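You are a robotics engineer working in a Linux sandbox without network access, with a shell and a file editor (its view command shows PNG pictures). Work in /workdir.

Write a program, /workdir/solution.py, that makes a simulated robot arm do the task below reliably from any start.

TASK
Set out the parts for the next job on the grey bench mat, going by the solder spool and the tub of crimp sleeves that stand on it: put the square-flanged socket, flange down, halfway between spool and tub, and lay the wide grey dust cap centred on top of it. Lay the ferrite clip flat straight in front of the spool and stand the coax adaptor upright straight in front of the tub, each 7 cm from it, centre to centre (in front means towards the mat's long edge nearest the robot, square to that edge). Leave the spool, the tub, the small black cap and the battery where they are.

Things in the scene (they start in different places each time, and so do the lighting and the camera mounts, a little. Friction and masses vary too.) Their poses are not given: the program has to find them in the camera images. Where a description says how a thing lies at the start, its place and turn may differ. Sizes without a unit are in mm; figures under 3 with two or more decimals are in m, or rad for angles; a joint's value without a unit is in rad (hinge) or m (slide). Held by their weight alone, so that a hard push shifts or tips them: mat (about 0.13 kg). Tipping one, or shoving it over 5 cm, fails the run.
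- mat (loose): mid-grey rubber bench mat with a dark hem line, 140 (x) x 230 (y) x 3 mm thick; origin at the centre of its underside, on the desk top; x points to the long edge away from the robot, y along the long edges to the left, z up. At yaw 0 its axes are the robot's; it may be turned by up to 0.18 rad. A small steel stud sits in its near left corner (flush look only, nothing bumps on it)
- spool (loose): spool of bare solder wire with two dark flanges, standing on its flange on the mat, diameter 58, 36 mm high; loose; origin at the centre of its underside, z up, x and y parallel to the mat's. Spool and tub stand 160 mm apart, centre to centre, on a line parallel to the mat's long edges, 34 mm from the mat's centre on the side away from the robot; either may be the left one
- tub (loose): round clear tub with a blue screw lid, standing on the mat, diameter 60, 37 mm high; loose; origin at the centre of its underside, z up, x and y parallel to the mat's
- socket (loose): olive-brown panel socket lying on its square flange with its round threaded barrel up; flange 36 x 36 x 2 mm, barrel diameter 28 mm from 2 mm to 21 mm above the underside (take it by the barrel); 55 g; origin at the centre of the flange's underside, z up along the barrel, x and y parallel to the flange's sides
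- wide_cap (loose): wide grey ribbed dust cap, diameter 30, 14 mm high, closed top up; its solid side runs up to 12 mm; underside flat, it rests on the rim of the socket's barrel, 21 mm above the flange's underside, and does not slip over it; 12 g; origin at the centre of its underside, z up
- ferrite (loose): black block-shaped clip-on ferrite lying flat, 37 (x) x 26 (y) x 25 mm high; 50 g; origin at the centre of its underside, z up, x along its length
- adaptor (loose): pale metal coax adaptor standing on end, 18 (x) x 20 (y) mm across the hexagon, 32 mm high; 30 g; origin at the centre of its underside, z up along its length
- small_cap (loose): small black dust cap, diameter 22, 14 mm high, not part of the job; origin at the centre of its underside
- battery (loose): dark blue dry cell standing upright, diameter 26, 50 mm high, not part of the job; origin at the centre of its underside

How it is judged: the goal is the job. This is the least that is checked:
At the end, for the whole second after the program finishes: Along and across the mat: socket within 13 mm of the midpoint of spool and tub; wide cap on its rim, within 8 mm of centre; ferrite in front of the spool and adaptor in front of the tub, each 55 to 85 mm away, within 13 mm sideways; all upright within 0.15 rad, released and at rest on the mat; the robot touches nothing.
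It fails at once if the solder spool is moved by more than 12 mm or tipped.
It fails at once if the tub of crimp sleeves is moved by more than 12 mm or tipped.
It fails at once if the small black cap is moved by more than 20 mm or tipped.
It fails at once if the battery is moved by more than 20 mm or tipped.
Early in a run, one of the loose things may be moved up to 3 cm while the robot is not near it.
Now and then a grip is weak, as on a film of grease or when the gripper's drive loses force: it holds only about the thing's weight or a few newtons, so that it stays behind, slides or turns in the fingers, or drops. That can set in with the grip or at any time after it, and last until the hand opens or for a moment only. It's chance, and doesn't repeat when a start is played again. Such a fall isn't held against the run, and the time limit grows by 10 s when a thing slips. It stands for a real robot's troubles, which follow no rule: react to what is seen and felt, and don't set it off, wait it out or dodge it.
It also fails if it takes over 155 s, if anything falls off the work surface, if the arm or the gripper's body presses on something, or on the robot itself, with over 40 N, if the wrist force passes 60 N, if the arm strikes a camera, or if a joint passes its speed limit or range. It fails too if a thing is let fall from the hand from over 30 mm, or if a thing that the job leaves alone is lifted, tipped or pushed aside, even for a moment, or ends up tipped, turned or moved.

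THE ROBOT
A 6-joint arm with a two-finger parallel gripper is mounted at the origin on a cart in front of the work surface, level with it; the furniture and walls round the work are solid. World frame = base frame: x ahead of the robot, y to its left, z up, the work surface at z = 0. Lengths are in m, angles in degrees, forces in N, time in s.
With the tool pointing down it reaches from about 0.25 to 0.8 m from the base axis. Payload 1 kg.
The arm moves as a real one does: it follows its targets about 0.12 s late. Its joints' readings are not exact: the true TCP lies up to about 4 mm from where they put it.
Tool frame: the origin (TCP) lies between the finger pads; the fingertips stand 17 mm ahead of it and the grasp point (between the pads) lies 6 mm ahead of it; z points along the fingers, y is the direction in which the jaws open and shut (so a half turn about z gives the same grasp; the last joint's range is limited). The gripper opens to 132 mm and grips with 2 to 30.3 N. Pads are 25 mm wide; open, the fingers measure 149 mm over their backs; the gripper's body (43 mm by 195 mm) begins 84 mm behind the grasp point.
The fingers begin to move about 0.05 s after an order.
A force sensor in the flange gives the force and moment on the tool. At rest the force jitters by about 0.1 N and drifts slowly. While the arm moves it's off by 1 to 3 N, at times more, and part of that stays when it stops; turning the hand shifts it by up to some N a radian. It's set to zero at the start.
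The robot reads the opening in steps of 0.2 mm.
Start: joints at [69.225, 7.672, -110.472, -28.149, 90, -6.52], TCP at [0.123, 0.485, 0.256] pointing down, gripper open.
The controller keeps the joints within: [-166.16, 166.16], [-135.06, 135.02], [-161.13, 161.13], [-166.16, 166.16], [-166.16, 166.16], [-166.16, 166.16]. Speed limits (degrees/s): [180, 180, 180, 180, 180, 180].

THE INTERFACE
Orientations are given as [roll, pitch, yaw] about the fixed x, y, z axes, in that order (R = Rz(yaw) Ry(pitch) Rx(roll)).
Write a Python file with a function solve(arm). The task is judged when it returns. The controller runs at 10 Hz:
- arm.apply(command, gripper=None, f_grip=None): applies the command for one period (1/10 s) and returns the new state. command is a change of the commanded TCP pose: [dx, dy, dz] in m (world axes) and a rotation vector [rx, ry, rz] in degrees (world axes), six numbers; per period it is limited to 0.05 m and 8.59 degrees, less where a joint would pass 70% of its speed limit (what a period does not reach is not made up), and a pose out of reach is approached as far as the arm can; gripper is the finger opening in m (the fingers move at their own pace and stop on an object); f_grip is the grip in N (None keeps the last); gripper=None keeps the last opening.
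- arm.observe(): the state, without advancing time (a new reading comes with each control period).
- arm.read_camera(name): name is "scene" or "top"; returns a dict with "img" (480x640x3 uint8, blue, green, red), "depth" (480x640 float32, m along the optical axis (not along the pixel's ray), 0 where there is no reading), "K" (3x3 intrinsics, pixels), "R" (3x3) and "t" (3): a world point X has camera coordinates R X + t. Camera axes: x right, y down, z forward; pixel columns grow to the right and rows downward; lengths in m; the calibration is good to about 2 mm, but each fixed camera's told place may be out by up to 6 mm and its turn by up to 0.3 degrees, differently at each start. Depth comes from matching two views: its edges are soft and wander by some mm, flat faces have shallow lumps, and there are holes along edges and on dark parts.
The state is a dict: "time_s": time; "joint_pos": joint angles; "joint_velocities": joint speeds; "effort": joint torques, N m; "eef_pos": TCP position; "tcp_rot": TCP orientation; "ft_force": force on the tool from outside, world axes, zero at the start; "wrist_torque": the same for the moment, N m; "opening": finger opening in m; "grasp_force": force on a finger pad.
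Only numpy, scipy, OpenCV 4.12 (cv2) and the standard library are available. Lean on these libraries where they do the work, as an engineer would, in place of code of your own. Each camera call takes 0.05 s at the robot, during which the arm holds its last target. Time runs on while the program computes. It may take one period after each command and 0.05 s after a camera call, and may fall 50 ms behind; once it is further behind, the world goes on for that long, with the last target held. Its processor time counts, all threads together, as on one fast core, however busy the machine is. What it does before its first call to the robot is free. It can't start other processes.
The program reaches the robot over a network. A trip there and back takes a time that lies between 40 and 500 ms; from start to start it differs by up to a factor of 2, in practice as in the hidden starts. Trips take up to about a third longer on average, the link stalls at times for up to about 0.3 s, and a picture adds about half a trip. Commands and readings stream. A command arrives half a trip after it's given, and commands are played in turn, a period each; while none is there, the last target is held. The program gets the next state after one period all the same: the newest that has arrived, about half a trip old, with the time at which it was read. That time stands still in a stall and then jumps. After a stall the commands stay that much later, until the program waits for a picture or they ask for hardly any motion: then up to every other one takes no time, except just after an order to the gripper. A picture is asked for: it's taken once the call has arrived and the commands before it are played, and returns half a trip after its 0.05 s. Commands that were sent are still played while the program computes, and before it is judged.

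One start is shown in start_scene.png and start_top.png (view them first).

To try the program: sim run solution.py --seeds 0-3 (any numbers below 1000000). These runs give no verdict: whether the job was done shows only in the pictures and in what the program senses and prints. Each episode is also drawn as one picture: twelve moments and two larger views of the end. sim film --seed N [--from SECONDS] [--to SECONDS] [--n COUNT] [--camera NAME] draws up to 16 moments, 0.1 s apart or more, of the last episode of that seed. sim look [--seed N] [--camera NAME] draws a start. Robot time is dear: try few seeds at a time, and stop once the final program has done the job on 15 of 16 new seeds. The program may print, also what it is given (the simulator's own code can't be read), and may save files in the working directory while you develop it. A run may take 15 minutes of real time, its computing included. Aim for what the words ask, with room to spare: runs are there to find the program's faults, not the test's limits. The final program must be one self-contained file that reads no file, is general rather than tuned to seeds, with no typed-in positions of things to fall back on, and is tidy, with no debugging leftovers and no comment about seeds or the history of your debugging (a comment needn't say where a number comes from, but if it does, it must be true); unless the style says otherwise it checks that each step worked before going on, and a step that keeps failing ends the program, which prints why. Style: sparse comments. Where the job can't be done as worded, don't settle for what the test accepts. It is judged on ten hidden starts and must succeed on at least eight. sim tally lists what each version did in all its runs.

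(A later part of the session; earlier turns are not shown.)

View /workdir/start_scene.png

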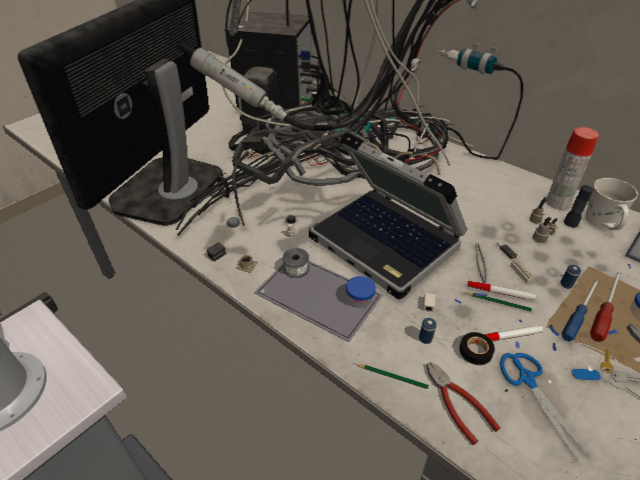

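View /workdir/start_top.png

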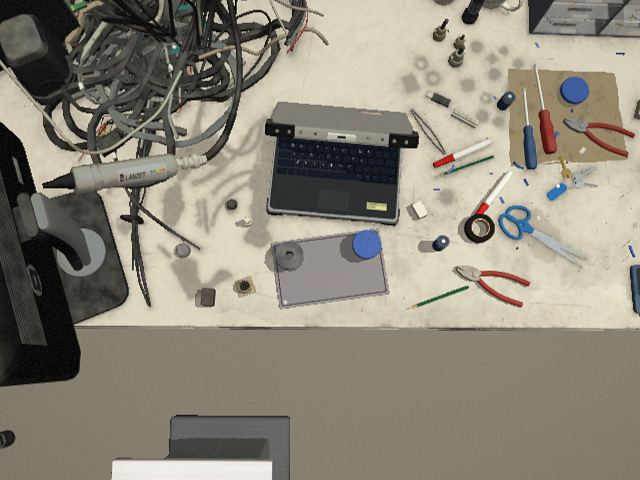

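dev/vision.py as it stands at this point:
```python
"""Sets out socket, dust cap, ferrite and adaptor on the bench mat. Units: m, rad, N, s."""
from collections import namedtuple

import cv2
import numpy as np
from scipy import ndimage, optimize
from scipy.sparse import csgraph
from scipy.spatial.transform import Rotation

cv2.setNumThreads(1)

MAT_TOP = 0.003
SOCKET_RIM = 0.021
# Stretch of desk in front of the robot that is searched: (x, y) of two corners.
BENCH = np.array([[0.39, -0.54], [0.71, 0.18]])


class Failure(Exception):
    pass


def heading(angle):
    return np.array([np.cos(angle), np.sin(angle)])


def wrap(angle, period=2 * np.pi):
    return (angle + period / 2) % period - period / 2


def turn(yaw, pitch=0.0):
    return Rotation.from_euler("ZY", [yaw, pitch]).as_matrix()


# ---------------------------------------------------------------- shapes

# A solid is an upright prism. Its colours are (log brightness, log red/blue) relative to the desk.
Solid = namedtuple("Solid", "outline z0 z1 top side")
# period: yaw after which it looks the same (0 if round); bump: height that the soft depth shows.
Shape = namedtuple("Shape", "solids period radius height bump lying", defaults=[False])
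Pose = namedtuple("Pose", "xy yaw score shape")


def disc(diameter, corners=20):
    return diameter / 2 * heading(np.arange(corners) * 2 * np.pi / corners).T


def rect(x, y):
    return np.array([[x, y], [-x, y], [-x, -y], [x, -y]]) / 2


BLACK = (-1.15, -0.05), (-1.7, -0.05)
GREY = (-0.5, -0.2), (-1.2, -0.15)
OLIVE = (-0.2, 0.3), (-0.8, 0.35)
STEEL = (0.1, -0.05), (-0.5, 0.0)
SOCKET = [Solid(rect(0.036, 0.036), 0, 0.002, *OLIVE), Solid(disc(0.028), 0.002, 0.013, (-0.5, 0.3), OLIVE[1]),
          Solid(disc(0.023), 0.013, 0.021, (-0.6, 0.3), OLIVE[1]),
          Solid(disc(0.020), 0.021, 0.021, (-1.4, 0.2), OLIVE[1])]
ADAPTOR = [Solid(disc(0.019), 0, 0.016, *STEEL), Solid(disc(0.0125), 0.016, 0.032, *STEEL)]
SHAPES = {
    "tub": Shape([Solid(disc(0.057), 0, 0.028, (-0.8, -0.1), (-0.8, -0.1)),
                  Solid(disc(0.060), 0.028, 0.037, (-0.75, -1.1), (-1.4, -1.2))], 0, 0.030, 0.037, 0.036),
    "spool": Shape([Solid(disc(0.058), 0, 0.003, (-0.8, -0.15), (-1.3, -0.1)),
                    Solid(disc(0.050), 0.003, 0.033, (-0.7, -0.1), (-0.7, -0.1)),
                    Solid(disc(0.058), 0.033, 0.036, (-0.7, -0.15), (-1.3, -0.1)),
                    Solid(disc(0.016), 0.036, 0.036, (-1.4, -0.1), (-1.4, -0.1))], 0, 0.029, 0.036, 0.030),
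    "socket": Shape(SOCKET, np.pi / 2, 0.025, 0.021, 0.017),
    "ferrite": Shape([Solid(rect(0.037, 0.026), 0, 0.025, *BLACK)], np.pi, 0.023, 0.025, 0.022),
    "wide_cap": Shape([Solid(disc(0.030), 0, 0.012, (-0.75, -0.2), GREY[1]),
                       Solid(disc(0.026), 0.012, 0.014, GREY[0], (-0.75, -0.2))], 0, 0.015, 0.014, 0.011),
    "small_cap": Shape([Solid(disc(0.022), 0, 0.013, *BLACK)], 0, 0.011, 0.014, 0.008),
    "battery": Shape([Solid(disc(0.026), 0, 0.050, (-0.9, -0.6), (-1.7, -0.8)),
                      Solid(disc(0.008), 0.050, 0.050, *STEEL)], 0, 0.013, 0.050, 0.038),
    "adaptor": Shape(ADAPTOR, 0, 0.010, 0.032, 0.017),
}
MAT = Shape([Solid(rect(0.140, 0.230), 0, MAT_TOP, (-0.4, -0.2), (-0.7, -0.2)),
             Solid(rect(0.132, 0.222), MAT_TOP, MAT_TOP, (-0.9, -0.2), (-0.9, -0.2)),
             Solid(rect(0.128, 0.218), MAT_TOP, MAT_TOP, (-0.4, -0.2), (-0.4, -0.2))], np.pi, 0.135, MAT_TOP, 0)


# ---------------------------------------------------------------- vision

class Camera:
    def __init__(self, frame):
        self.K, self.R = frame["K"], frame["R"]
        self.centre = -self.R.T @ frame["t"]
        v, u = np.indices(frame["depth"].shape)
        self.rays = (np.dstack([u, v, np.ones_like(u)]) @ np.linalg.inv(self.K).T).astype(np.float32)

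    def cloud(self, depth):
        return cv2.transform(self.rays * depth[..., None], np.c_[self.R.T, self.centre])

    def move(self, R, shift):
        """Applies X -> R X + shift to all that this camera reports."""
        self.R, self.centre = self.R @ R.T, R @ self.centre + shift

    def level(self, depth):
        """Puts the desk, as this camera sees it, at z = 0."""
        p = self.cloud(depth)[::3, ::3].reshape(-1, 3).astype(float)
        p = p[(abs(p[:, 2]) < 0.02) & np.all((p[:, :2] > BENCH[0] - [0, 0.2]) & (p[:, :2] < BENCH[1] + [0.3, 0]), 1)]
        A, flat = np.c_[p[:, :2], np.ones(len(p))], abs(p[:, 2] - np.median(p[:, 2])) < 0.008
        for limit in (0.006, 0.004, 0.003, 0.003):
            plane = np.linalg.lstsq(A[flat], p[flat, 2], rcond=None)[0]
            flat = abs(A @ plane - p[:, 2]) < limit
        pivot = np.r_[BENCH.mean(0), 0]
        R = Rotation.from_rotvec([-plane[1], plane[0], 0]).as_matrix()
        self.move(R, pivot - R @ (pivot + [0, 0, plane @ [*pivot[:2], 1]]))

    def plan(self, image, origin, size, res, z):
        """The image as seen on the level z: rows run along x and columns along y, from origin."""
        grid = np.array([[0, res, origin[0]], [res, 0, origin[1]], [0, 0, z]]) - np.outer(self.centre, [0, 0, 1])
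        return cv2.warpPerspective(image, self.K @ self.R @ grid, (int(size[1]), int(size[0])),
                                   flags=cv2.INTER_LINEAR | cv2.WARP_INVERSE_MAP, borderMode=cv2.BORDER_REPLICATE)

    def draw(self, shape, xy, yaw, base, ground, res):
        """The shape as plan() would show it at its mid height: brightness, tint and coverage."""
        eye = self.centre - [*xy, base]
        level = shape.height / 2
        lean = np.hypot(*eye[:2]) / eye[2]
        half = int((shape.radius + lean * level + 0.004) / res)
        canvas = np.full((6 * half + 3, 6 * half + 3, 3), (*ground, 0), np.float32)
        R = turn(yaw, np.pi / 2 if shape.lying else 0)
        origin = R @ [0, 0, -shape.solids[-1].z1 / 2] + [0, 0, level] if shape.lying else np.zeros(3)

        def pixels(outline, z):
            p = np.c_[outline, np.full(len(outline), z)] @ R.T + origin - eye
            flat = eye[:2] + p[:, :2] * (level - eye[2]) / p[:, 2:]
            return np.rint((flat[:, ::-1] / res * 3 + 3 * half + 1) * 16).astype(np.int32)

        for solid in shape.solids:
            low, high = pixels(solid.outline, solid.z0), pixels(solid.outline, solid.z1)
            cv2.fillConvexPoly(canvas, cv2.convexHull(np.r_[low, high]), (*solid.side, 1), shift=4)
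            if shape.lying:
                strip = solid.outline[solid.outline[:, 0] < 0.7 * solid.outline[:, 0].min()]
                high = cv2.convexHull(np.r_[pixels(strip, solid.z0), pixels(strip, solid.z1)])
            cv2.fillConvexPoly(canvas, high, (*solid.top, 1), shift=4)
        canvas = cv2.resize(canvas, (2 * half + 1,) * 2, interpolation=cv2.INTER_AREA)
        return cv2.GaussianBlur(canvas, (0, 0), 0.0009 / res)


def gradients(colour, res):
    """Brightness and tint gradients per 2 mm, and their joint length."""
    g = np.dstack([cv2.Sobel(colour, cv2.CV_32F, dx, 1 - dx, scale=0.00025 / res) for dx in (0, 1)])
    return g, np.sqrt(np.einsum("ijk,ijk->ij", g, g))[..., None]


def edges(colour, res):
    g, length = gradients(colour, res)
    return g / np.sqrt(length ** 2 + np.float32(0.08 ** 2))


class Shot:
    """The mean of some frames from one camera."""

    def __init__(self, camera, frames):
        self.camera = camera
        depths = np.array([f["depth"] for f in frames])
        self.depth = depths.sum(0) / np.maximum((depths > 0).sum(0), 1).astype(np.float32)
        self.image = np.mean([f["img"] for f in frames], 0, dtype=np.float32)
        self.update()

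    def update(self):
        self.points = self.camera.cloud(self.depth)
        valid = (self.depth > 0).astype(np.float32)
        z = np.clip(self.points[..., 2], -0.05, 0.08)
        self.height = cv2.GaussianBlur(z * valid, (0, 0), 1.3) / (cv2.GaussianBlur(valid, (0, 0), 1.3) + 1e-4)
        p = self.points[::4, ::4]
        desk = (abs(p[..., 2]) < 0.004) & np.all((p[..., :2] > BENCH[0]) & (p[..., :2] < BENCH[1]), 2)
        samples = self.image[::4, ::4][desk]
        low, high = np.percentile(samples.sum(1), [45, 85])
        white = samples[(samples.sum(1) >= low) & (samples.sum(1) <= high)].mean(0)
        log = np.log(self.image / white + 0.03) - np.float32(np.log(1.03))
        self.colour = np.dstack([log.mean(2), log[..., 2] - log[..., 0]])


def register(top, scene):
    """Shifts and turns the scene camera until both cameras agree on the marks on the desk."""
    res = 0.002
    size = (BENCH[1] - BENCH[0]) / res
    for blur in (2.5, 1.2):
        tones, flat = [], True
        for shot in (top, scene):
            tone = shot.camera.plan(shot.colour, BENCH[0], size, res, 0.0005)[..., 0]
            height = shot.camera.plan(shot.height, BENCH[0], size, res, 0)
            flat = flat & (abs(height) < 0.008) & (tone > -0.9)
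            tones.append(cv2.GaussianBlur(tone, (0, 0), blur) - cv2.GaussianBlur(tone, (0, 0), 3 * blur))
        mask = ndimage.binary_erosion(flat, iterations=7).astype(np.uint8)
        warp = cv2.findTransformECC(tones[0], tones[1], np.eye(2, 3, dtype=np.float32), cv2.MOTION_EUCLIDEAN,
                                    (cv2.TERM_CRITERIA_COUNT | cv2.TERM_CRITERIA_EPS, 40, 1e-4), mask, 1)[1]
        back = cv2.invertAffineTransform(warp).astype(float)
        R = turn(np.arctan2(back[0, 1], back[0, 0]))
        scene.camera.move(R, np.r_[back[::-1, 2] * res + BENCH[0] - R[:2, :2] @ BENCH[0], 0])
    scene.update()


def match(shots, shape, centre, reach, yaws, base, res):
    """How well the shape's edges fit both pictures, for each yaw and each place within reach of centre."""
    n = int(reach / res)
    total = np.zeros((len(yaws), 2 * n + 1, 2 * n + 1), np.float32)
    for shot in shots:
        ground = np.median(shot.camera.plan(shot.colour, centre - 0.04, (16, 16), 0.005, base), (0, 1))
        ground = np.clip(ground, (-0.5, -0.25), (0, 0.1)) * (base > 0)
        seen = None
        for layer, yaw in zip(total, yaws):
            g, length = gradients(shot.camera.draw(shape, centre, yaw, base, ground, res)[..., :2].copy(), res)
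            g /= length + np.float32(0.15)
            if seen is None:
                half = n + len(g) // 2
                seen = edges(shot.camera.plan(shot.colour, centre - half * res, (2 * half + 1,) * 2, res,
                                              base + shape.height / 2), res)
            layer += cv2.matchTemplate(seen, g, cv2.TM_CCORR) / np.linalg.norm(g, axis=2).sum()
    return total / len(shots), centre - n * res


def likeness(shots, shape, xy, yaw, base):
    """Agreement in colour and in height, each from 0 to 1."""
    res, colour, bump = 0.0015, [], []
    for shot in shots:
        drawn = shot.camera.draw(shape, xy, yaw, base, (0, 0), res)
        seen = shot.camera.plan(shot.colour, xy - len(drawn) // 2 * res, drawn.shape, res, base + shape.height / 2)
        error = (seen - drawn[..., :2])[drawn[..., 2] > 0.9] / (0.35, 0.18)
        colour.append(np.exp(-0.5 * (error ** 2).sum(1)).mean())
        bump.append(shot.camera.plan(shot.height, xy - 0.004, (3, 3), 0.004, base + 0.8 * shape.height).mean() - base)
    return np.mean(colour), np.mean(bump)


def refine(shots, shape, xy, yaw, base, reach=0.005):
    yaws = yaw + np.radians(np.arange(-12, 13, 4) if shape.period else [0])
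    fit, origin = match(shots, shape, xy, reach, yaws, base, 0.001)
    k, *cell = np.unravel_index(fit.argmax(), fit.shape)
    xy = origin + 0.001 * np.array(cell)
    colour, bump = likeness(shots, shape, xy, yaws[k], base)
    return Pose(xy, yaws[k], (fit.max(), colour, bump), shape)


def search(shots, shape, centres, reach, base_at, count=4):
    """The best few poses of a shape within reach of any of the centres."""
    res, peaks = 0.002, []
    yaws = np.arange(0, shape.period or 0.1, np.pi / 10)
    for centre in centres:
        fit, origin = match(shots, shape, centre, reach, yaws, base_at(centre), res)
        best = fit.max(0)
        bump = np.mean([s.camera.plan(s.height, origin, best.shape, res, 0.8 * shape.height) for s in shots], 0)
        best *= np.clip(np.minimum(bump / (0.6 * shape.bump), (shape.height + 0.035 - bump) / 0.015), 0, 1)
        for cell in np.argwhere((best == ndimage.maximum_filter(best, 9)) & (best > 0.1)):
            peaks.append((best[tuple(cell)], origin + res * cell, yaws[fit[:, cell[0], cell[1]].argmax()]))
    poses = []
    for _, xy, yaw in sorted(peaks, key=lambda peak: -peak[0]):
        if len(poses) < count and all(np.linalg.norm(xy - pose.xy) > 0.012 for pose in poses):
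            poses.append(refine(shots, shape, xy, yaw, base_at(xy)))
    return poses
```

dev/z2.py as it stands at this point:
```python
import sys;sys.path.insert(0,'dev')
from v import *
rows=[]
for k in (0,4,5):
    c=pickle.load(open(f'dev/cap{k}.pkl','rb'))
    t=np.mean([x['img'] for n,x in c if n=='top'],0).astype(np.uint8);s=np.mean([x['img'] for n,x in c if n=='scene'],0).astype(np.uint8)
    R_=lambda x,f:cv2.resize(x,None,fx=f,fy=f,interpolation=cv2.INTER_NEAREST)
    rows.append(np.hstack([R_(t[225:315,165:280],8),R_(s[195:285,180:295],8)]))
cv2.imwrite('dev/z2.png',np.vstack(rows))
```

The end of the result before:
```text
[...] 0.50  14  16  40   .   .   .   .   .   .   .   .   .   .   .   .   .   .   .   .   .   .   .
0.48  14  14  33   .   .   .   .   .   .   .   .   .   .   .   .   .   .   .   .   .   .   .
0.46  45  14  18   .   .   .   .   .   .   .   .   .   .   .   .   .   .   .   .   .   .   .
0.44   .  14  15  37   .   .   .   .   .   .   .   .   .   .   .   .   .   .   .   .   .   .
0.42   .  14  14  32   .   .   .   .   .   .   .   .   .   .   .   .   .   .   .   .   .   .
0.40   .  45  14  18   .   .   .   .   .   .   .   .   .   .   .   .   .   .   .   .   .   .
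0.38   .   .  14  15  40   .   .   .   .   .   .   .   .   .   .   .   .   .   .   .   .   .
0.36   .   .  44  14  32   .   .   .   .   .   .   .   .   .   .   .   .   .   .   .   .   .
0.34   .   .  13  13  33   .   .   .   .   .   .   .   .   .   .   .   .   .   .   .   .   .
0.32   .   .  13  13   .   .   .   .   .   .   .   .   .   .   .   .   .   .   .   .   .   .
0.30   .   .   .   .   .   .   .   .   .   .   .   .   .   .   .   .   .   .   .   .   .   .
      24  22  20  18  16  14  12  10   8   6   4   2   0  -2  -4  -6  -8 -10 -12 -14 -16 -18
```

```bash
cd /workdir; python - <<'E'
s=open('dev/vision.py').read()
s=s[:s.index('def refine(')]
s=s.replace('''BENCH = np.array([[0.39, -0.54], [0.71, 0.18]])
''','''BENCH = np.array([[0.39, -0.54], [0.75, 0.18]])

TIP = 0.017                                   # fingertips ahead of the TCP
PAD_WIDTH, FINGER_THICKNESS = 0.025, 0.009
BODY_WIDTH, BODY_LENGTH = 0.043, 0.195
BODY_BOTTOM, BODY_TOP = 0.078, 0.1605         # behind the TCP
GRIP_FORCE = 14.0
JAW_GAP = 0.011                               # between each open pad and the part
TRAVEL = 0.052                                # fingertip height that clears the things on the desk
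# Hand poses are [x, y, fingertip height, yaw, pitch]. These are all short of the desk.
SWING_RADIUS, SWING_HEIGHT = 0.28, 0.28
PARK = np.array([0.30, -0.04, 0.17, 0, 0])
SHOW = np.array([0.35, -0.12, TRAVEL, -0.25, 0])
GATE_X = 0.37
''')
s=s.replace('''class Failure(Exception):
    pass
''','''class Failure(Exception):
    """The job cannot go on."""


class Setback(Exception):
    """A step went wrong and may be tried again."""
''')
s=s.replace('''def turn(''','''def distance(a, b):
    return np.linalg.norm(np.subtract(a, b), axis=-1)


def turn(''')
s=s.replace('''ADAPTOR = [Solid(disc(0.019), 0, 0.016, *STEEL), Solid(disc(0.0125), 0.016, 0.032, *STEEL)]
''','''ADAPTOR = [Solid(disc(0.019), 0, 0.016, *STEEL), Solid(disc(0.0125), 0.016, 0.032, *STEEL)]
SUNLIT_ADAPTOR = [solid._replace(top=(0.3, -0.05), side=(0.2, 0.0)) for solid in ADAPTOR]
''')
s=s.replace('''MAT = Shape(''','''OTHER_LOOKS = {"adaptor": [SHAPES["adaptor"]._replace(solids=SUNLIT_ADAPTOR)]}
FLANGE = Shape(SOCKET[:1], np.pi / 2, 0.025, 0.002, 0.025)
BODY = Shape([Solid(rect(BODY_WIDTH, BODY_LENGTH), 0, BODY_TOP - BODY_BOTTOM, (0.2, 0), (-0.5, -0.1))],
             np.pi, 0.1, BODY_TOP - BODY_BOTTOM, 0)
MAT = Shape(''')
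s+='''def best_fit(shots, shape, centre, reach, yaws, base, res):
    fit, origin = match(shots, shape, centre, reach, yaws, base, res)
    k, *cell = np.unravel_index(fit.argmax(), fit.shape)
    return Pose(origin + res * np.array(cell), yaws[k], fit.max(), shape)


def refine(shots, shape, xy, yaw, base, reach=0.005):
    yaws = yaw + np.radians(np.arange(-12, 13, 3) if shape.period else [0])
    pose = best_fit(shots, shape, xy, reach, yaws, base, 0.001)
    colour, bump = likeness(shots, shape, pose.xy, pose.yaw, base)
    return pose._replace(score=pose.score + 0.5 * colour - 30 * max(0, abs(bump - shape.bump) - 0.005))


def search(shots, shape, centres, reach, base_at, count):
    """The best few poses of a shape within reach of any of the centres."""
    res, peaks = 0.002, []
    yaws = np.arange(0, shape.period or 0.1, np.pi / 10)
    for centre in centres:
        fit, origin = match(shots, shape, centre, reach, yaws, base_at(centre), res)
        best = fit.max(0)
        bump = np.mean([s.camera.plan(s.height, origin, best.shape, res, 0.8 * shape.height) for s in shots], 0)
        best *= np.clip(np.minimum(bump / (0.5 * shape.bump), (shape.bump + 0.025 - bump) / 0.015), 0, 1)
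        for cell in np.argwhere((best == ndimage.maximum_filter(best, 9)) & (best > 0.1)):
            peaks.append((best[tuple(cell)], origin + res * cell, yaws[fit[:, cell[0], cell[1]].argmax()]))
    poses = []
    for _, xy, yaw in sorted(peaks, key=lambda peak: -peak[0]):
        if len(poses) < count and all(distance(xy, pose.xy) > 0.012 for pose in poses):
            poses.append(refine(shots, shape, xy, yaw, base_at(xy)))
    return poses


class Bench:
    """What the cameras know about the desk: the things, the mat and the obstacles."""
    CELL = 0.005
    ORIGIN = np.array([0.20, -0.70])
    SIZE = (130, 220)
    SURE, LIKELY = 0.8, 0.62

    def __init__(self, arm):
        self.arm, self.cameras = arm, {}
        self.things, self.mat, self.capped = {}, None, False
        self.cells = self.ORIGIN + self.CELL * np.moveaxis(np.indices(self.SIZE), 0, -1)
        self.shots = [self.shoot(name, 3) for name in ("top", "scene")]
        for shot in self.shots:
            shot.camera.level(shot.depth)
            shot.update()
        register(*self.shots)
        self.fixtures = self.shots

    def shoot(self, name, count):
        frames = [self.arm.read_camera(name) for _ in range(count)]
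        if name not in self.cameras:
            self.cameras[name] = Camera(frames[0])
        return Shot(self.cameras[name], frames)

    def calibrate(self, hand):
        """Shifts both cameras so that they see the gripper's body where the arm says it is."""
        shot = self.shoot("top", 2)
        xyz = hand.state["eef_pos"]
        seen = best_fit([shot], BODY, xyz[:2], 0.025, hand.pose[3:4], xyz[2] + BODY_BOTTOM, 0.001)
        log("calib", xyz[:2] - seen.xy, seen.score)
        if seen.score < 0.3:
            raise Failure("the top camera does not see the gripper where it should be")
        for camera in self.cameras.values():
            camera.move(np.eye(3), np.r_[xyz[:2] - seen.xy, 0])
        self.map_tall_things()

    def map_tall_things(self):
        """Distance from each cell to the nearest thing that stands as high as the gripper's body."""
        hits = np.zeros(self.SIZE)
        for shot in self.fixtures:
            smooth = cv2.morphologyEx(shot.depth, cv2.MORPH_GRADIENT, np.ones((3, 3))) < 0.03
            p = shot.camera.cloud(shot.depth)[smooth & (shot.depth > 0)]
            cell = np.rint((p[(p[:, 2] > 0.085) & (p[:, 2] < 0.25), :2] - self.ORIGIN) / self.CELL).astype(int)
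            np.add.at(hits, tuple(cell[np.all((cell >= 0) & (cell < self.SIZE), 1)].T), 1)
        self.room = ndimage.distance_transform_edt(hits < 2) * self.CELL

    def sample(self, grid, xy):
        index = np.moveaxis((xy - self.ORIGIN) / self.CELL, -1, 0)
        return ndimage.map_coordinates(grid, index, order=1, mode="nearest")

    def base_at(self, xy):
        if self.mat is None:
            return 0.0
        return MAT_TOP * np.all(abs((xy - self.mat.xy) @ turn(self.mat.yaw)[:2, :2]) < (0.070, 0.115))

    def find(self, name, found):
        """Looks where the thing was last, then everywhere. Places in `found` are taken."""
        base_at = (lambda xy: MAT_TOP) if name in ("tub", "spool") else self.base_at
        tiles = BENCH[0] + 0.09 + 0.18 * np.argwhere(np.ones((2, 4)))
        areas = [([self.things[name].xy], 0.04, 2)] if name in self.things else []
        poses = []
        for centres, reach, count in areas + [(tiles, 0.09, 4)]:
            for shape in [SHAPES[name]] + OTHER_LOOKS.get(name, []):
                poses += [pose for pose in search(self.shots, shape, centres, reach, base_at, count)
                          if all(distance(pose.xy, other.xy) > 0.7 * (shape.radius + other.shape.radius)
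                                 for other in found.values())]
                best = max(poses, key=lambda pose: pose.score, default=None)
                if best and best.score > self.SURE:
                    return best
        return best if best and best.score > self.LIKELY else None

    def find_stack(self):
        """The socket and the cap on it, if the cap was last taken there and is seen there."""
        socket, cap = self.things.get("socket"), self.things.get("wide_cap")
        if not socket or not cap or distance(socket.xy, cap.xy) > 0.03:
            return {}
        base = self.base_at(socket.xy)
        cap = refine(self.shots, cap.shape._replace(bump=0.006), socket.xy, 0, base + SOCKET_RIM, 0.012)
        colour = likeness(self.shots, cap.shape, cap.xy, 0, base + SOCKET_RIM)[0]
        flange = best_fit(self.shots[:1], FLANGE, socket.xy, 0.008, socket.yaw + np.radians([-4, 0, 4]), base, 0.001)
        log("stack", cap.score, colour, likeness(self.shots, cap.shape, cap.xy, 0, base + SOCKET_RIM)[1], cap.xy - socket.xy, flange.score, flange.xy - socket.xy)
        if cap.score < 0.5 or colour < 0.4:
            return {}
        return {"socket": socket._replace(xy=flange.xy), "wide_cap": cap._replace(shape=SHAPES["wide_cap"])}

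    def find_mat(self, tub, spool):
        along = (tub.xy - spool.xy) * np.sign(tub.xy[1] - spool.xy[1])
        yaw = np.arctan2(-along[0], along[1])
        centre = (tub.xy + spool.xy) / 2 - 0.034 * heading(yaw)
        if self.mat is None or distance(centre, self.mat.xy) > 0.004:
            rough = best_fit(self.shots, MAT, centre, 0.02, yaw + np.linspace(-0.21, 0.21, 15), 0, 0.002)
            self.mat = best_fit(self.shots, MAT, rough.xy, 0.004, rough.yaw + np.linspace(-0.02, 0.02, 5), 0, 0.002)
            log("mat", self.mat.xy - centre, self.mat.yaw - yaw, self.mat.score)
            if self.mat.score < 0.25:
                raise Failure("no mat is seen under the spool and the tub")

    def look(self):
        """Finds all the things anew and returns the names of those that the job needs but are not seen."""
        self.shots = [self.shoot(name, 2) for name in self.cameras]
        found = self.find_stack()
        self.capped = bool(found)
        for name in SHAPES:
            pose = found.get(name) or self.find(name, found)
            if pose:
                found[name] = pose
            if name == "spool" and "tub" in found and pose:
                self.find_mat(found["tub"], pose)
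        self.things.update(found)
        log("look", *[f"{n}:{p.xy[0]*1000:.0f},{p.xy[1]*1000:.0f},{np.degrees(p.yaw):.0f}({p.score:.2f})" for n, p in found.items()])
        top = self.shots[0]
        self.clutter = top.camera.plan(top.height, self.ORIGIN, self.SIZE, self.CELL, 0.02)
        self.desk = top.camera.plan(top.height, self.ORIGIN, self.SIZE, self.CELL, 0) > -0.015
        self.clutter[self.clutter > 0.07] = 0.02
        for pose in found.values():
            self.clutter[distance(self.cells, pose.xy) < pose.shape.radius + 0.008] = 0
        return [name for name in SHAPES if name not in found and name not in ("small_cap", "battery")]

    def goal(self, name):
        spool, tub = self.things["spool"].xy, self.things["tub"].xy
        forward = -0.070 * heading(self.mat.yaw)
        return {"socket": (spool + tub) / 2, "wide_cap": self.things["socket"].xy,
                "ferrite": spool + forward, "adaptor": tub + forward}[name]


# ---------------------------------------------------------------- planning

def body_room(bench, xy, yaw):
    """Gap between the gripper's body and the nearest tall thing, for one pose or many."""
    jaw = heading(np.atleast_1d(yaw) + np.pi / 2).T
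    spine = xy + np.linspace(-1, 1, 9)[:, None, None] * (BODY_LENGTH - BODY_WIDTH / 2) / 2 * jaw
    return bench.sample(bench.room, spine).min() - BODY_WIDTH / 2


def stance_cost(bench, xy, yaw, opening, ignore):
    """How cramped the open hand is when it stands at xy; 10 or more means that it would touch something."""
    across, along = np.meshgrid(np.linspace(-0.5, 0.5, 5) * PAD_WIDTH,
                                np.outer((-1, 1), opening / 2 + np.array([-JAW_GAP, 0, FINGER_THICKNESS])))
    fingers = xy + np.c_[across.ravel(), along.ravel()] @ turn(yaw)[:2, :2].T
    gap = min(distance(fingers, pose.xy).min() - pose.shape.radius
              for name, pose in bench.things.items() if name not in ignore)
    room = body_room(bench, xy, yaw)
    clutter = np.maximum(bench.sample(bench.clutter, fingers) - 0.008, 0).mean()
    return 10 * (gap < 0.002 or room < 0.005) + 150 * max(0, 0.02 - gap) + 100 * max(0, 0.04 - room) + 60 * clutter


def route(bench, start, end, radius, ignore):
    """A smooth way across the desk that keeps a held part of this radius off other things and off the edge."""
    bulky = ndimage.binary_opening(bench.clutter > 0.022, np.ones((7, 7)))
    gap = ndimage.distance_transform_edt(~bulky) * bench.CELL
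    for name, pose in bench.things.items():
        if name not in ignore:
            gap = np.minimum(gap, distance(bench.cells, pose.xy) - pose.shape.radius)
    edge = ndimage.distance_transform_edt(bench.desk) * bench.CELL
    cost = (1 + 20 * (gap < radius + 0.005) + 200 * np.clip(radius + 0.025 - gap, 0, None)
            + 150 * np.clip(0.06 - edge, 0, None) + 100 * np.clip(0.12 - bench.room, 0, None)).ravel()
    index = np.arange(cost.size).reshape(bench.SIZE)
    here = index[2:-2, 2:-2].ravel()
    steps = [(0, 1), (1, 0), (1, 1), (1, -1), (1, 2), (2, 1), (1, -2), (2, -1)]
    there = [here + i * bench.SIZE[1] + j for i, j in steps]
    weights = [(cost[here] + cost[to]) * np.hypot(*step) for to, step in zip(there, steps)]
    graph = sparse.csr_matrix((np.hstack(weights), (np.tile(here, len(steps)), np.hstack(there))), (cost.size,) * 2)
    first, last = (index[tuple(np.rint((xy - bench.ORIGIN) / bench.CELL).astype(int))] for xy in (start, end))
    towards_end = csgraph.dijkstra(graph, directed=False, indices=last, return_predecessors=True)[1]
    nodes = [first]
    while nodes[-1] != last:
        nodes.append(towards_end[nodes[-1]])
    path = np.vstack([start, bench.cells.reshape(-1, 2)[nodes[1:-1]], end])
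    path[1:-1] = ndimage.gaussian_filter1d(path, 1.2, axis=0, mode="nearest")[1:-1]
    return path


def turn_along(bench, path, yaw0, yaw1):
    """Yaws for a path, turning on the stretch that leaves the gripper's body the most room."""
    s = np.linspace(0, 1, len(path))
    options = [yaw0 + (yaw1 - yaw0) * np.clip((s - a) / (b - a), 0, 1)
               for a, b in ((0, 1), (0.4, 1), (0, 0.6), (0.75, 1), (0, 0.25))]
    return max(options, key=lambda yaws: min(body_room(bench, path, yaws), 0.03))


def carry_heights(bench, path, radius, hang, ignore):
    """Fingertip heights that keep the part clear even if it slides down until it hangs by `hang`."""
    floor = np.full(len(path), MAT_TOP)
    for name, pose in bench.things.items():
        if name not in ignore:
            near = distance(path, pose.xy) < radius + pose.shape.radius + 0.004
            floor[near] = np.maximum(floor[near], pose.shape.height + MAT_TOP + 0.002)
    return (floor - 0.7 * distance(path[:, None], path)).max(1) + hang + 0.002


# ---------------------------------------------------------------- motion

class Hand:
    def __init__(self, arm):
        self.arm, self.state = arm, arm.observe()
        self.pose = np.r_[self.state["eef_pos"] - [0, 0, TIP], np.radians(self.state["tcp_rot"][2]), 0]
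        self.desk_z = 0.0         # fingertip height, by the arm's readings, at which the desk is felt
        self.held = None          # the opening on the part that is held
        self.forces = deque([self.state["ft_force"]], 6)

    @staticmethod
    def tcp(pose):
        R = turn(*pose[3:])
        return pose[:3] + TIP * R[:, 2], R

    def step(self, pose=None, **grip):
        pose = self.pose if pose is None else np.array(pose)
        (p0, R0), (p1, R1) = self.tcp(self.pose), self.tcp(pose)
        self.state = self.arm.apply(np.r_[p1 - p0, Rotation.from_matrix(R1 @ R0.T).as_rotvec(degrees=True)], **grip)
        self.pose = pose
        self.forces.append(self.state["ft_force"])
        trace(self)

    def lag(self):
        return self.state["eef_pos"] - self.tcp(self.pose)[0]

    def settle(self):
        """Waits until the arm stands still at its target."""
        for _ in range(25):
            self.step()
            if np.linalg.norm(self.lag()) < 0.002 and abs(self.state["joint_velocities"]).max() < 1.5:
                return
        if np.linalg.norm(self.lag()) > 0.003:
            self.pose[:3] += self.lag()
            raise Setback("the arm did not reach its target")

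    def check_grip(self):
        if self.held and self.state["opening"] < self.held - 0.004:
            raise Setback("the part slipped out of the fingers")

    def follow(self, poses, speed, **grip):
        poses = np.vstack([self.pose, poses])
        change = np.diff(poses, axis=0)
        periods = 10 * np.maximum(np.linalg.norm(change[:, :3], axis=1) / speed, abs(change[:, 3:]).max(1) / 1.1)
        times = np.r_[0, np.cumsum(periods + 1e-6)]
        ticks = np.linspace(0, times[-1], int(times[-1]) + 2)
        track = np.column_stack([np.interp(ticks, times, column) for column in poses.T])
        track = ndimage.uniform_filter1d(np.vstack([track, track[-1]]), 3, axis=0, mode="nearest")
        for i, pose in enumerate(track):
            self.step(pose, **grip)
            grip = {}
            self.check_grip()
            if distance(self.forces[-1], self.forces[0]) > 14:
                for back in track[max(0, i - 7):i][::-1]:
                    self.step(back)
                self.forces.extend([self.state["ft_force"]] * 6)
                raise Setback("the hand ran into something")

    def rise(self, z, speed=0.12):
        self.follow([np.r_[self.pose[:2], z, self.pose[3:]]], speed)

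    def feel_down(self, expected, slack):
        """Lowers the hand until it meets something, slowly within `slack` of the expected height.

        Returns the height of the contact, where the hand is left, or None if there was none."""
        self.settle()
        rest, waited = np.mean([force[2] for force in self.forces][-2:]), 0
        while waited < 6:
            above = self.pose[2] - expected - slack
            drop = np.clip(0.5 * above, 0.0008, 0.004)
            # The target never runs far ahead of the readings, as it would in a stall of the link.
            if self.lag()[2] > max(0.004, 1.2 * above):
                drop = 0
            if above < -2 * slack:
                drop, waited = 0, waited + 1
            self.step(self.pose - [0, 0, drop, 0, 0])
            self.check_grip()
            if self.state["ft_force"][2] - rest > 3:
                z = self.pose[2] + self.lag()[2]
                self.step(np.r_[self.pose[:2], z, self.pose[3:]])
                return z
        return None

    def close(self):
        for opening in np.arange(self.state["opening"], 0, -0.008):
            self.step(gripper=opening, f_grip=GRIP_FORCE)
            if self.state["grasp_force"] > 2:
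                break
        self.step(gripper=0.0)
        openings = []
        while len(openings) < 15 and (len(openings) < 4 or np.ptp(openings[-3:]) > 0.0003):
            self.step()
            openings.append(self.state["opening"])
        return openings[-1]

    def open(self, opening):
        self.held = None
        self.step(gripper=opening)
        for _ in range(20):
            self.step()
            if abs(self.state["opening"] - opening) < 0.002:
                return
        raise Failure("the gripper does not open")

    def swing_to_desk(self):
        """Swings round close to the base, inside the tall things that overhang the desk."""
        azimuths = np.linspace(np.arctan2(self.pose[1], self.pose[0]), 0, 12)
        self.follow([[*SWING_RADIUS * heading(a), SWING_HEIGHT, a, 0] for a in azimuths], 0.3, gripper=0.05)

    def withdraw(self, bench):
        """Goes up and back to where the arm hides nothing from the cameras."""
        self.rise(max(self.pose[2], TRAVEL))
        path = np.linspace(self.pose[:2], [GATE_X, min(self.pose[1], PARK[1])], 10)
        level = [[*xy, self.pose[2], self.pose[3], 0] for xy in path]
        self.follow(level + [np.r_[PARK[:3], np.clip(self.pose[3], -0.6, 0.6), 0]], 0.3)
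        self.settle()


# ---------------------------------------------------------------- the job

# For each part: the widths by which it can be taken, and how far above its underside the fingertips grip.
GRIPS = {"socket": ([0.028], 0.005), "wide_cap": ([0.030], 0.0025),
         "ferrite": ([0.026, 0.037], 0.007), "adaptor": ([0.019], 0.005)}
TOLERANCE = {"socket": 0.006, "wide_cap": 0.0045, "ferrite": 0.007, "adaptor": 0.007}
YAWS = np.radians(np.arange(-110, 111, 10))


def pick(hand, bench, name):
    part = bench.things[name]
    widths, tip = GRIPS[name]
    ignore = [name] + ["socket"] * (name == "wide_cap" and bench.capped)
    if len(widths) > 1:
        options = [(wrap(part.yaw + k * np.pi / 2), widths[k % 2]) for k in range(4)]
        options = [option for option in options if abs(option[0]) < YAWS[-1]]
    else:
        options = [(yaw, widths[0]) for yaw in YAWS]
    cost, yaw, width = min((stance_cost(bench, part.xy, yaw, width + 2 * JAW_GAP, ignore)
                            + 0.3 * abs(yaw - bench.mat.yaw) + 30 * (width - widths[0]), yaw, width)
                           for yaw, width in options)
    log("pick", name, part.xy, np.degrees(yaw), width, cost, body_room(bench, part.xy, yaw))
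    if cost >= 10:
        raise Setback("there is no room for the hand round it")

    path = np.linspace([GATE_X, min(part.xy[1], PARK[1])], part.xy, 12)
    yaws = turn_along(bench, path, hand.pose[3] + np.clip(yaw - hand.pose[3], -0.6, 0.6), yaw)
    hand.follow([[*xy, TRAVEL, a, 0] for xy, a in zip(path, yaws)], 0.25, gripper=width + 2 * JAW_GAP)
    base = bench.base_at(part.xy)
    if "socket" in ignore[1:]:
        base += SOCKET_RIM
        hand.settle()
    else:
        z = hand.feel_down(base + hand.desk_z, 0.006)
        log("touch", z)
        if z is None or z > base + 0.008:
            raise Setback("the fingertips did not find the desk beside it")
        hand.desk_z = z - base
    hand.rise(base + hand.desk_z + tip, 0.04)
    hand.settle()
    opening = hand.close()
    log("grip", opening, hand.state["grasp_force"])
    if abs(opening - width) > 0.004:
        hand.open(width + 2 * JAW_GAP)
        raise Setback(f"the fingers closed to {1000 * opening:.0f} mm, not {1000 * width:.0f} mm")
    hand.held = opening


def place(hand, bench, name, goal):
    part, tip = bench.things[name], GRIPS[name][1]
    on_socket = name == "wide_cap" and distance(goal, bench.things["socket"].xy) < 0.01
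    opening = hand.held + 1.5 * JAW_GAP
    # A part with straight sides is set down square to the mat.
    squared = wrap(hand.pose[3] + bench.mat.yaw - part.yaw + np.arange(4) * np.pi / 2)
    yaws = squared[abs(squared) < YAWS[-1]] if part.shape.period else np.r_[hand.pose[3], YAWS]
    ignore = [name] + ["socket"] * on_socket
    yaw = min(yaws, key=lambda a: stance_cost(bench, goal, a, opening, ignore) + 0.3 * abs(a - hand.pose[3]))

    radius = max(part.shape.radius, np.hypot(hand.held / 2 + FINGER_THICKNESS, PAD_WIDTH / 2))
    path = route(bench, hand.pose[:2], goal, radius, ignore)
    heights = hand.desk_z + carry_heights(bench, path, radius, part.shape.height, [name])
    yaws = turn_along(bench, path, hand.pose[3], yaw)
    log("place", name, goal, np.degrees(yaw), len(path), heights.max(), body_room(bench, path, yaws))
    try:
        hand.rise(heights[0], 0.05)
        hand.follow(np.c_[path, heights, yaws, 0 * yaws], 0.12)
        level = bench.base_at(goal) + SOCKET_RIM * on_socket + tip + hand.desk_z
        z = hand.feel_down(level, 0.004)
        log("down", None if z is None else z - level)
        hand.open(opening)
    finally:
        bench.things[name] = part._replace(xy=hand.pose[:2].copy())
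    hand.rise(level - tip + part.shape.height + 0.012)


def next_move(bench):
    """The part to move next and where to, or None when all are in place."""
    things = bench.things
    # The far end of the mat is filled first, so that no part stands in the way of a later one.
    far, near = sorted(("ferrite", "adaptor"), key=lambda name: -distance(bench.goal(name), PARK[:2] + [0.2, 0.1]))
    misplaced = [name for name in (far, "socket", "wide_cap", near)
                 if distance(things[name].xy, bench.goal(name)) > TOLERANCE[name]]
    if not misplaced:
        return None
    return misplaced[0], bench.goal(misplaced[0])


def survey(bench):
    for _ in range(3):
        missing = bench.look()
        if not missing:
            return
    raise Failure("cannot find the " + " or the ".join(missing))


def run(arm):
    hand, bench = Hand(arm), Bench(arm)
    DEBUG.update(hand=hand, bench=bench)
    hand.swing_to_desk()
    hand.follow([SHOW], 0.3)
    hand.settle()
    bench.calibrate(hand)
    hand.follow([PARK], 0.3)
    hand.settle()
    tries = Counter()
    while True:
        survey(bench)
        move = next_move(bench)
        if move is None:
            return
        name, goal = move
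        tries[name] += 1
        if tries[name] > 4:
            raise Failure(f"the {name} is still not in place after 4 tries")
        try:
            pick(hand, bench, name)
            place(hand, bench, name, goal)
        except Setback as setback:
            print(f"{name}: {setback}")
            hand.held = None
        hand.withdraw(bench)


def solve(arm):
    try:
        run(arm)
        print("All four parts are seen in place.")
    except (Failure, Setback) as failure:
        print("Stopped:", failure)
    dump()
'''
s=s.replace('from collections import namedtuple','from collections import Counter, deque, namedtuple').replace('ndimage, optimize','ndimage, sparse')
open('dev/src.py','w').write(s)
E
cat > dev/dbg.txt <<'E'

DEBUG={'trace':[],'shots':[]}
def log(*a):
    h=DEBUG.get('hand')
    if a[0]=='look' and h:
        DEBUG['shots'].append([(s.camera.K,s.camera.R,s.camera.centre,s.image.astype(np.uint8),s.depth) for s in DEBUG['bench'].shots])
    f=lambda x:np.round(x,4) if isinstance(x,(float,np.ndarray,np.floating)) else x
    print(f"{h.state['time_s']:.1f}" if h else '',*map(f,a))
def trace(h):
    s=h.state;DEBUG['trace'].append([s['time_s'],*h.pose,*h.lag(),*s['ft_force'],s['opening'],s['grasp_force'],*s['joint_pos']])
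def dump():
    import pickle,hashlib
    k=hashlib.md5(DEBUG['bench'].cameras['top'].centre.tobytes()).hexdigest()[:6]
    pickle.dump((np.array(DEBUG['trace']),DEBUG['shots']),open(f'/workdir/dev/r_{k}.pkl','wb'));print('ID',k)
E
cat > dev/mk.sh <<'E'
cat /workdir/dev/src.py /workdir/dev/dbg.txt > /workdir/dev/dbg.py
E
cat > dev/t3.py <<'E'
import sys,time,pickle;sys.path.insert(0,'dev')
from dbg import *
class Fake:
    def __init__(s,k): s.c=pickle.load(open(f'dev/cap{k}.pkl','rb'));s.i=Counter()
    def read_camera(s,n): s.i[n]+=1;return [x for m,x in s.c if m==n][s.i[n]%3]
if __name__=="__main__":
  for k in (map(int,sys.argv[1:]) if sys.argv[1:] else range(36)):
    print('==',k);t=time.process_time();b=Bench(Fake(k));b.map_tall_things();t1=time.process_time();m=b.look();t2=time.process_time()
    print('MISSING '*bool(m),m,round(t1-t,2),round(t2-t1,2))
E
sh dev/mk.sh; OMP_NUM_THREADS=1 python dev/t3.py | grep -v ==
```

```text
 mat [0. 0.] 0.0 0.5847
 look tub:578,-222,0(0.90) spool:549,-380,0(0.96) socket:575,-52,24(0.92) ferrite:492,58,30(0.98) wide_cap:488,-42,0(1.05) small_cap:646,-85,0(1.04) battery:583,-514,0(0.88) adaptor:670,-463,0(0.70)
 [] 0.54 3.79
 mat [0. 0.] 0.0 0.5456
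 look tub:546,-176,0(1.02) spool:572,-333,0(1.03) socket:471,-70,66(0.98) ferrite:539,16,39(1.05) wide_cap:560,-84,0(1.09) small_cap:641,-88,0(1.09) battery:584,-459,0(0.98) adaptor:450,37,0(1.00)
 [] 0.34 3.62
 mat [0. 0.] 0.0 0.5148
 look tub:583,-207,0(0.99) spool:559,-366,0(0.98) socket:458,50,39(0.92) ferrite:545,98,165(0.91) wide_cap:473,-12,0(1.06) small_cap:682,-27,0(1.13) battery:602,-454,0(0.99) adaptor:596,-107,0(0.83)
 [] 0.39 3.69
 mat [0. 0.] 0.0 0.5037
 look tub:564,-193,0(1.07) spool:569,-353,0(1.02) socket:532,98,12(0.83) ferrite:573,-50,27(1.09) wide_cap:486,9,0(1.11) small_cap:632,-94,0(1.08) battery:570,-467,0(0.98) adaptor:484,-60,0(1.01)
 [] 0.52 3.83
 mat [0. 0.] 0.0 0.5187
 look tub:578,-215,0(0.98) spool:553,-373,0(1.00) socket:483,-131,36(1.00) ferrite:540,-91,0(0.98) wide_cap:487,23,0(1.05) small_cap:678,-62,0(1.07) battery:590,-476,0(0.73) adaptor:592,-24,0(1.03)
 [] 0.33 3.65
 mat [0. 0.] 0.0 0.4892
 look tub:561,-344,0(1.02) spool:573,-185,0(0.97) socket:569,-80,72(1.05) ferrite:489,-52,12(1.01) wide_cap:589,-8,0(0.96) small_cap:637,-66,0(1.00) battery:573,-485,0(0.93) adaptor:456,43,0(1.04)
 [] 0.32 3.62
 mat [0. 0.] 0.0 0.556
 look tub:561,-382,0(0.89) spool:568,-221,0(1.01) socket:461,-144,48(0.99) ferrite:567,-12,24(0.98) wide_cap:499,98,0(0.92) small_cap:656,-57,0(1.07) battery:590,-474,0(0.80) adaptor:578,-129,0(1.05)
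 [] 0.33 3.51
 mat [0. 0.] 0.0 0.5197
 look tub:558,-188,0(1.03) spool:542,-346,0(0.98) socket:577,6,39(0.94) ferrite:472,22,159(1.05) wide_cap:457,87,0(1.04) small_cap:639,-56,0(1.05) battery:599,-490,0(0.90) adaptor:566,-99,0(1.06)
 [] 0.32 3.52
 mat [0. 0.] 0.0 0.4785
 look tub:576,-328,0(0.98) spool:560,-168,0(0.96) socket:492,-39,75(0.94) ferrite:455,97,150(0.98) wide_cap:447,-87,0(0.98) small_cap:666,-97,0(1.01) battery:606,-501,0(0.87) adaptor:576,-7,0(1.06)
 [] 0.45 3.5
 mat [0. 0.] 0.0 0.4682
 look tub:566,-324,0(1.05) spool:551,-164,0(1.07) socket:538,-15,0(0.99) ferrite:461,17,45(1.11) wide_cap:491,-73,0(1.10) battery:555,-466,0(1.03) adaptor:669,-54,0(1.07)
 [] 0.58 3.57
 mat [0. 0.] 0.0 0.5191
 look tub:575,-225,0(0.83) spool:554,-384,0(0.96) socket:464,-77,66(0.92) ferrite:447,97,12(0.84) wide_cap:544,-58,0(0.92) small_cap:610,-63,0(0.94) battery:566,-504,0(0.76) adaptor:529,62,0(0.96)
 [] 0.29 3.46
 mat [0. 0.] 0.0 0.5877
 look tub:534,-376,0(0.99) spool:561,-218,0(0.99) socket:446,32,12(0.88) ferrite:562,-79,168(1.01) wide_cap:455,-82,0(1.05) small_cap:638,-89,0(1.10) battery:576,-488,0(0.96) adaptor:535,1,0(0.92)
 [] 0.46 3.46
 mat [0. 0.] 0.0 0.6003
 look tub:574,-220,0(1.06) spool:555,-379,0(1.01) socket:460,-110,6(1.04) ferrite:592,-36,135(0.96) wide_cap:485,79,0(0.95) small_cap:650,-79,0(1.00) battery:580,-462,0(1.04) adaptor:588,65,0(1.03)
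 [] 0.38 3.75
 mat [0. 0.] 0.01 0.5502
 look tub:563,-218,0(1.01) spool:548,-377,0(1.00) socket:588,-17,15(0.95) ferrite:485,-77,0(1.00) wide_cap:473,85,0(0.91) small_cap:645,-72,0(1.05) battery:548,-485,0(0.89) adaptor:575,-77,0(1.01)
 [] 0.31 3.62
 mat [0. 0.] 0.0 0.5697
 look tub:568,-323,0(0.91) spool:547,-164,0(0.89) socket:510,112,9(0.67) ferrite:547,17,18(0.87) wide_cap:469,-15,0(1.02) small_cap:681,-26,0(0.99) battery:606,-483,0(0.86) adaptor:454,-66,0(0.95)
 [] 0.29 3.69
 mat [0. 0.] 0.01 0.4876
 look tub:557,-348,0(0.95) spool:583,-190,0(0.98) socket:508,-106,78(0.99) ferrite:458,40,33(0.94) wide_cap:446,-51,0(1.01) small_cap:669,-31,0(1.01) battery:596,-475,0(0.85) adaptor:574,-8,0(1.05)
 [] 0.38 3.22
 mat [0. 0.] -0.01 0.5093
 look tub:566,-156,0(1.08) spool:558,-315,0(1.04) socket:457,91,30(0.92) ferrite:654,-28,150(1.11) wide_cap:458,-15,0(1.06) small_cap:729,-75,0(1.08) battery:584,-503,0(1.01) adaptor:520,-55,0(0.98)
 [] 0.29 3.2
 mat [0. 0.] 0.0 0.543
 look tub:566,-356,0(0.93) spool:574,-196,0(1.01) socket:501,-4,-6(0.90) ferrite:464,-65,39(1.02) wide_cap:445,21,0(1.06) small_cap:722,29,0(1.11) battery:579,-493,0(0.89) adaptor:655,-56,0(1.05)
 [] 0.29 2.8
 mat [0. 0.] 0.0 0.507
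 look tub:563,-342,0(0.97) spool:587,-184,0(0.96) socket:561,79,30(0.90) ferrite:450,-25,24(0.99) wide_cap:454,85,0(1.05) small_cap:658,-30,0(1.04) battery:599,-441,0(0.84) adaptor:524,-9,0(1.02)
 [] 0.31 2.94
 mat [0. 0.] 0.0 0.5957
 look tub:544,-360,0(1.04) spool:569,-202,0(0.98) socket:518,-130,3(0.98) ferrite:546,103,45(0.89) wide_cap:458,75,0(1.03) small_cap:632,-59,0(1.07) battery:570,-444,0(1.01) adaptor:443,-50,0(1.00)
 [] 0.2 2.19
 mat [0. 0.] 0.0 0.5919
 look tub:557,-378,0(0.85) spool:555,-217,0(0.91) socket:552,-95,21(0.76) ferrite:457,25,18(0.85) wide_cap:454,-90,0(0.92) small_cap:635,-91,0(1.11) battery:589,-479,0(0.66) adaptor:664,-468,0(0.68)
 [] 0.19 3.16
 mat [0. 0.] 0.0 0.5917
 look tub:539,-341,0(1.01) spool:562,-182,0(0.98) socket:571,40,72(0.87) ferrite:553,-77,168(0.99) wide_cap:474,46,0(1.09) small_cap:618,-100,0(1.10) battery:575,-502,0(0.95) adaptor:461,-53,0(0.99)
 [] 0.31 3.47
 mat [0.    0.002] 0.0 0.5417
 look tub:566,-304,0(0.95) spool:557,-144,0(0.96) socket:532,72,75(0.98) ferrite:578,19,33(0.96) wide_cap:488,-68,0(1.04) small_cap:640,-92,0(1.04) battery:560,-447,0(0.87) adaptor:440,-4,0(1.02)
 [] 0.3 3.45
 mat [0. 0.] 0.01 0.5254
 look tub:566,-179,0(1.00) spool:542,-337,0(1.03) socket:481,29,9(0.89) ferrite:467,-68,33(0.97) wide_cap:595,13,0(0.95) small_cap:663,-46,0(1.08) battery:562,-480,0(0.81) adaptor:550,-48,0(0.94)
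 [] 0.34 3.53
 mat [0. 0.] 0.01 0.462
 look tub:553,-207,0(0.97) spool:553,-366,0(0.97) socket:493,-129,48(1.04) ferrite:457,23,147(1.15) wide_cap:461,-59,0(1.05) small_cap:671,-41,0(1.12) battery:550,-452,0(0.89) adaptor:544,-86,0(0.91)
 [] 0.34 3.63
 mat [0. 0.] 0.0 0.4857
 look tub:541,-224,0(0.97) spool:533,-386,0(1.02) socket:588,-23,9(0.88) ferrite:439,-69,168(1.02) wide_cap:455,12,0(1.05) small_cap:674,-86,0(1.10) battery:598,-483,0(0.76) adaptor:571,68,0(0.89)
 [] 0.21 3.5
 mat [0. 0.] 0.0 0.5247
 look tub:560,-341,0(0.97) spool:548,-181,0(0.97) socket:583,-44,0(0.98) ferrite:445,82,36(1.03) wide_cap:552,104,0(0.95) small_cap:650,-95,0(1.08) battery:589,-468,0(0.88) adaptor:470,-62,0(0.98)
 [] 0.29 3.28
 mat [ 0. -0.] 0.0 0.4651
 look tub:584,-165,0(1.08) spool:574,-324,0(1.02) socket:500,-29,39(0.95) ferrite:623,8,36(1.06) wide_cap:461,86,0(1.01) small_cap:659,-59,0(1.12) battery:701,-533,0(0.95) adaptor:564,-13,0(1.03)
 [] 0.31 3.69
 mat [0. 0.] 0.0 0.5274
 look tub:582,-186,0(0.97) spool:556,-344,0(1.04) socket:597,-30,57(0.93) ferrite:447,-39,165(0.98) wide_cap:605,28,0(0.95) small_cap:650,-27,0(1.03) battery:551,-439,0(0.89) adaptor:498,49,0(1.00)
 [] 0.34 3.56
 mat [0. 0.] 0.0 0.5424
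 look tub:556,-171,0(1.06) spool:543,-330,0(0.97) socket:484,-33,39(0.95) ferrite:461,29,9(0.95) wide_cap:645,-33,0(1.01) small_cap:700,-67,0(1.04) battery:587,-461,0(0.89) adaptor:571,33,0(0.98)
 [] 0.31 3.58
 mat [ 0. -0.] 0.0 0.5819
 look tub:560,-318,0(0.97) spool:554,-157,0(0.97) socket:622,-6,27(0.86) ferrite:551,84,9(0.88) wide_cap:435,-10,0(1.01) small_cap:663,-105,0(1.09) battery:569,-492,0(0.94) adaptor:452,48,0(0.88)
 [] 0.34 3.79
 mat [0. 0.] -0.01 0.5057
 look tub:579,-230,0(0.97) spool:578,-391,0(1.04) socket:472,-161,78(0.92) ferrite:530,-4,36(0.98) wide_cap:456,-65,0(1.09) small_cap:700,-75,0(1.09) battery:596,-494,0(0.82) adaptor:652,-45,0(1.02)
 [] 0.36 3.58
 mat [0. 0.] 0.0 0.5934
 look tub:564,-365,0(1.10) spool:574,-205,0(1.01) socket:451,-49,81(1.05) ferrite:454,-110,9(1.06) wide_cap:563,35,0(1.06) small_cap:652,-45,0(1.12) battery:591,-467,0(0.95) adaptor:500,-12,0(1.09)
 [] 0.25 3.33
 mat [0. 0.] 0.01 0.5844
 look tub:587,-89,0(0.97) spool:572,-249,0(0.93) socket:549,34,30(0.90) ferrite:477,94,117(0.77) wide_cap:439,-50,0(1.06) small_cap:670,-87,0(1.04) battery:606,-510,0(0.90) adaptor:597,-3,0(0.98)
 [] 0.3 3.51
 mat [0. 0.] 0.0 0.5442
 look tub:567,-379,0(0.88) spool:559,-218,0(0.97) socket:454,82,18(0.85) ferrite:527,-3,150(0.92) wide_cap:443,-108,0(1.06) small_cap:662,-107,0(0.99) battery:560,-500,0(0.72) adaptor:511,-75,0(1.04)
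 [] 0.28 3.73
 mat [0. 0.] 0.0 0.5323
 look tub:565,-269,0(0.95) spool:539,-110,0(0.94) socket:446,91,78(0.87) ferrite:523,97,42(0.84) wide_cap:600,-38,0(1.06) small_cap:666,-87,0(1.03) battery:588,-446,0(0.88) adaptor:450,-3,0(0.96)
 [] 0.5 3.74
```

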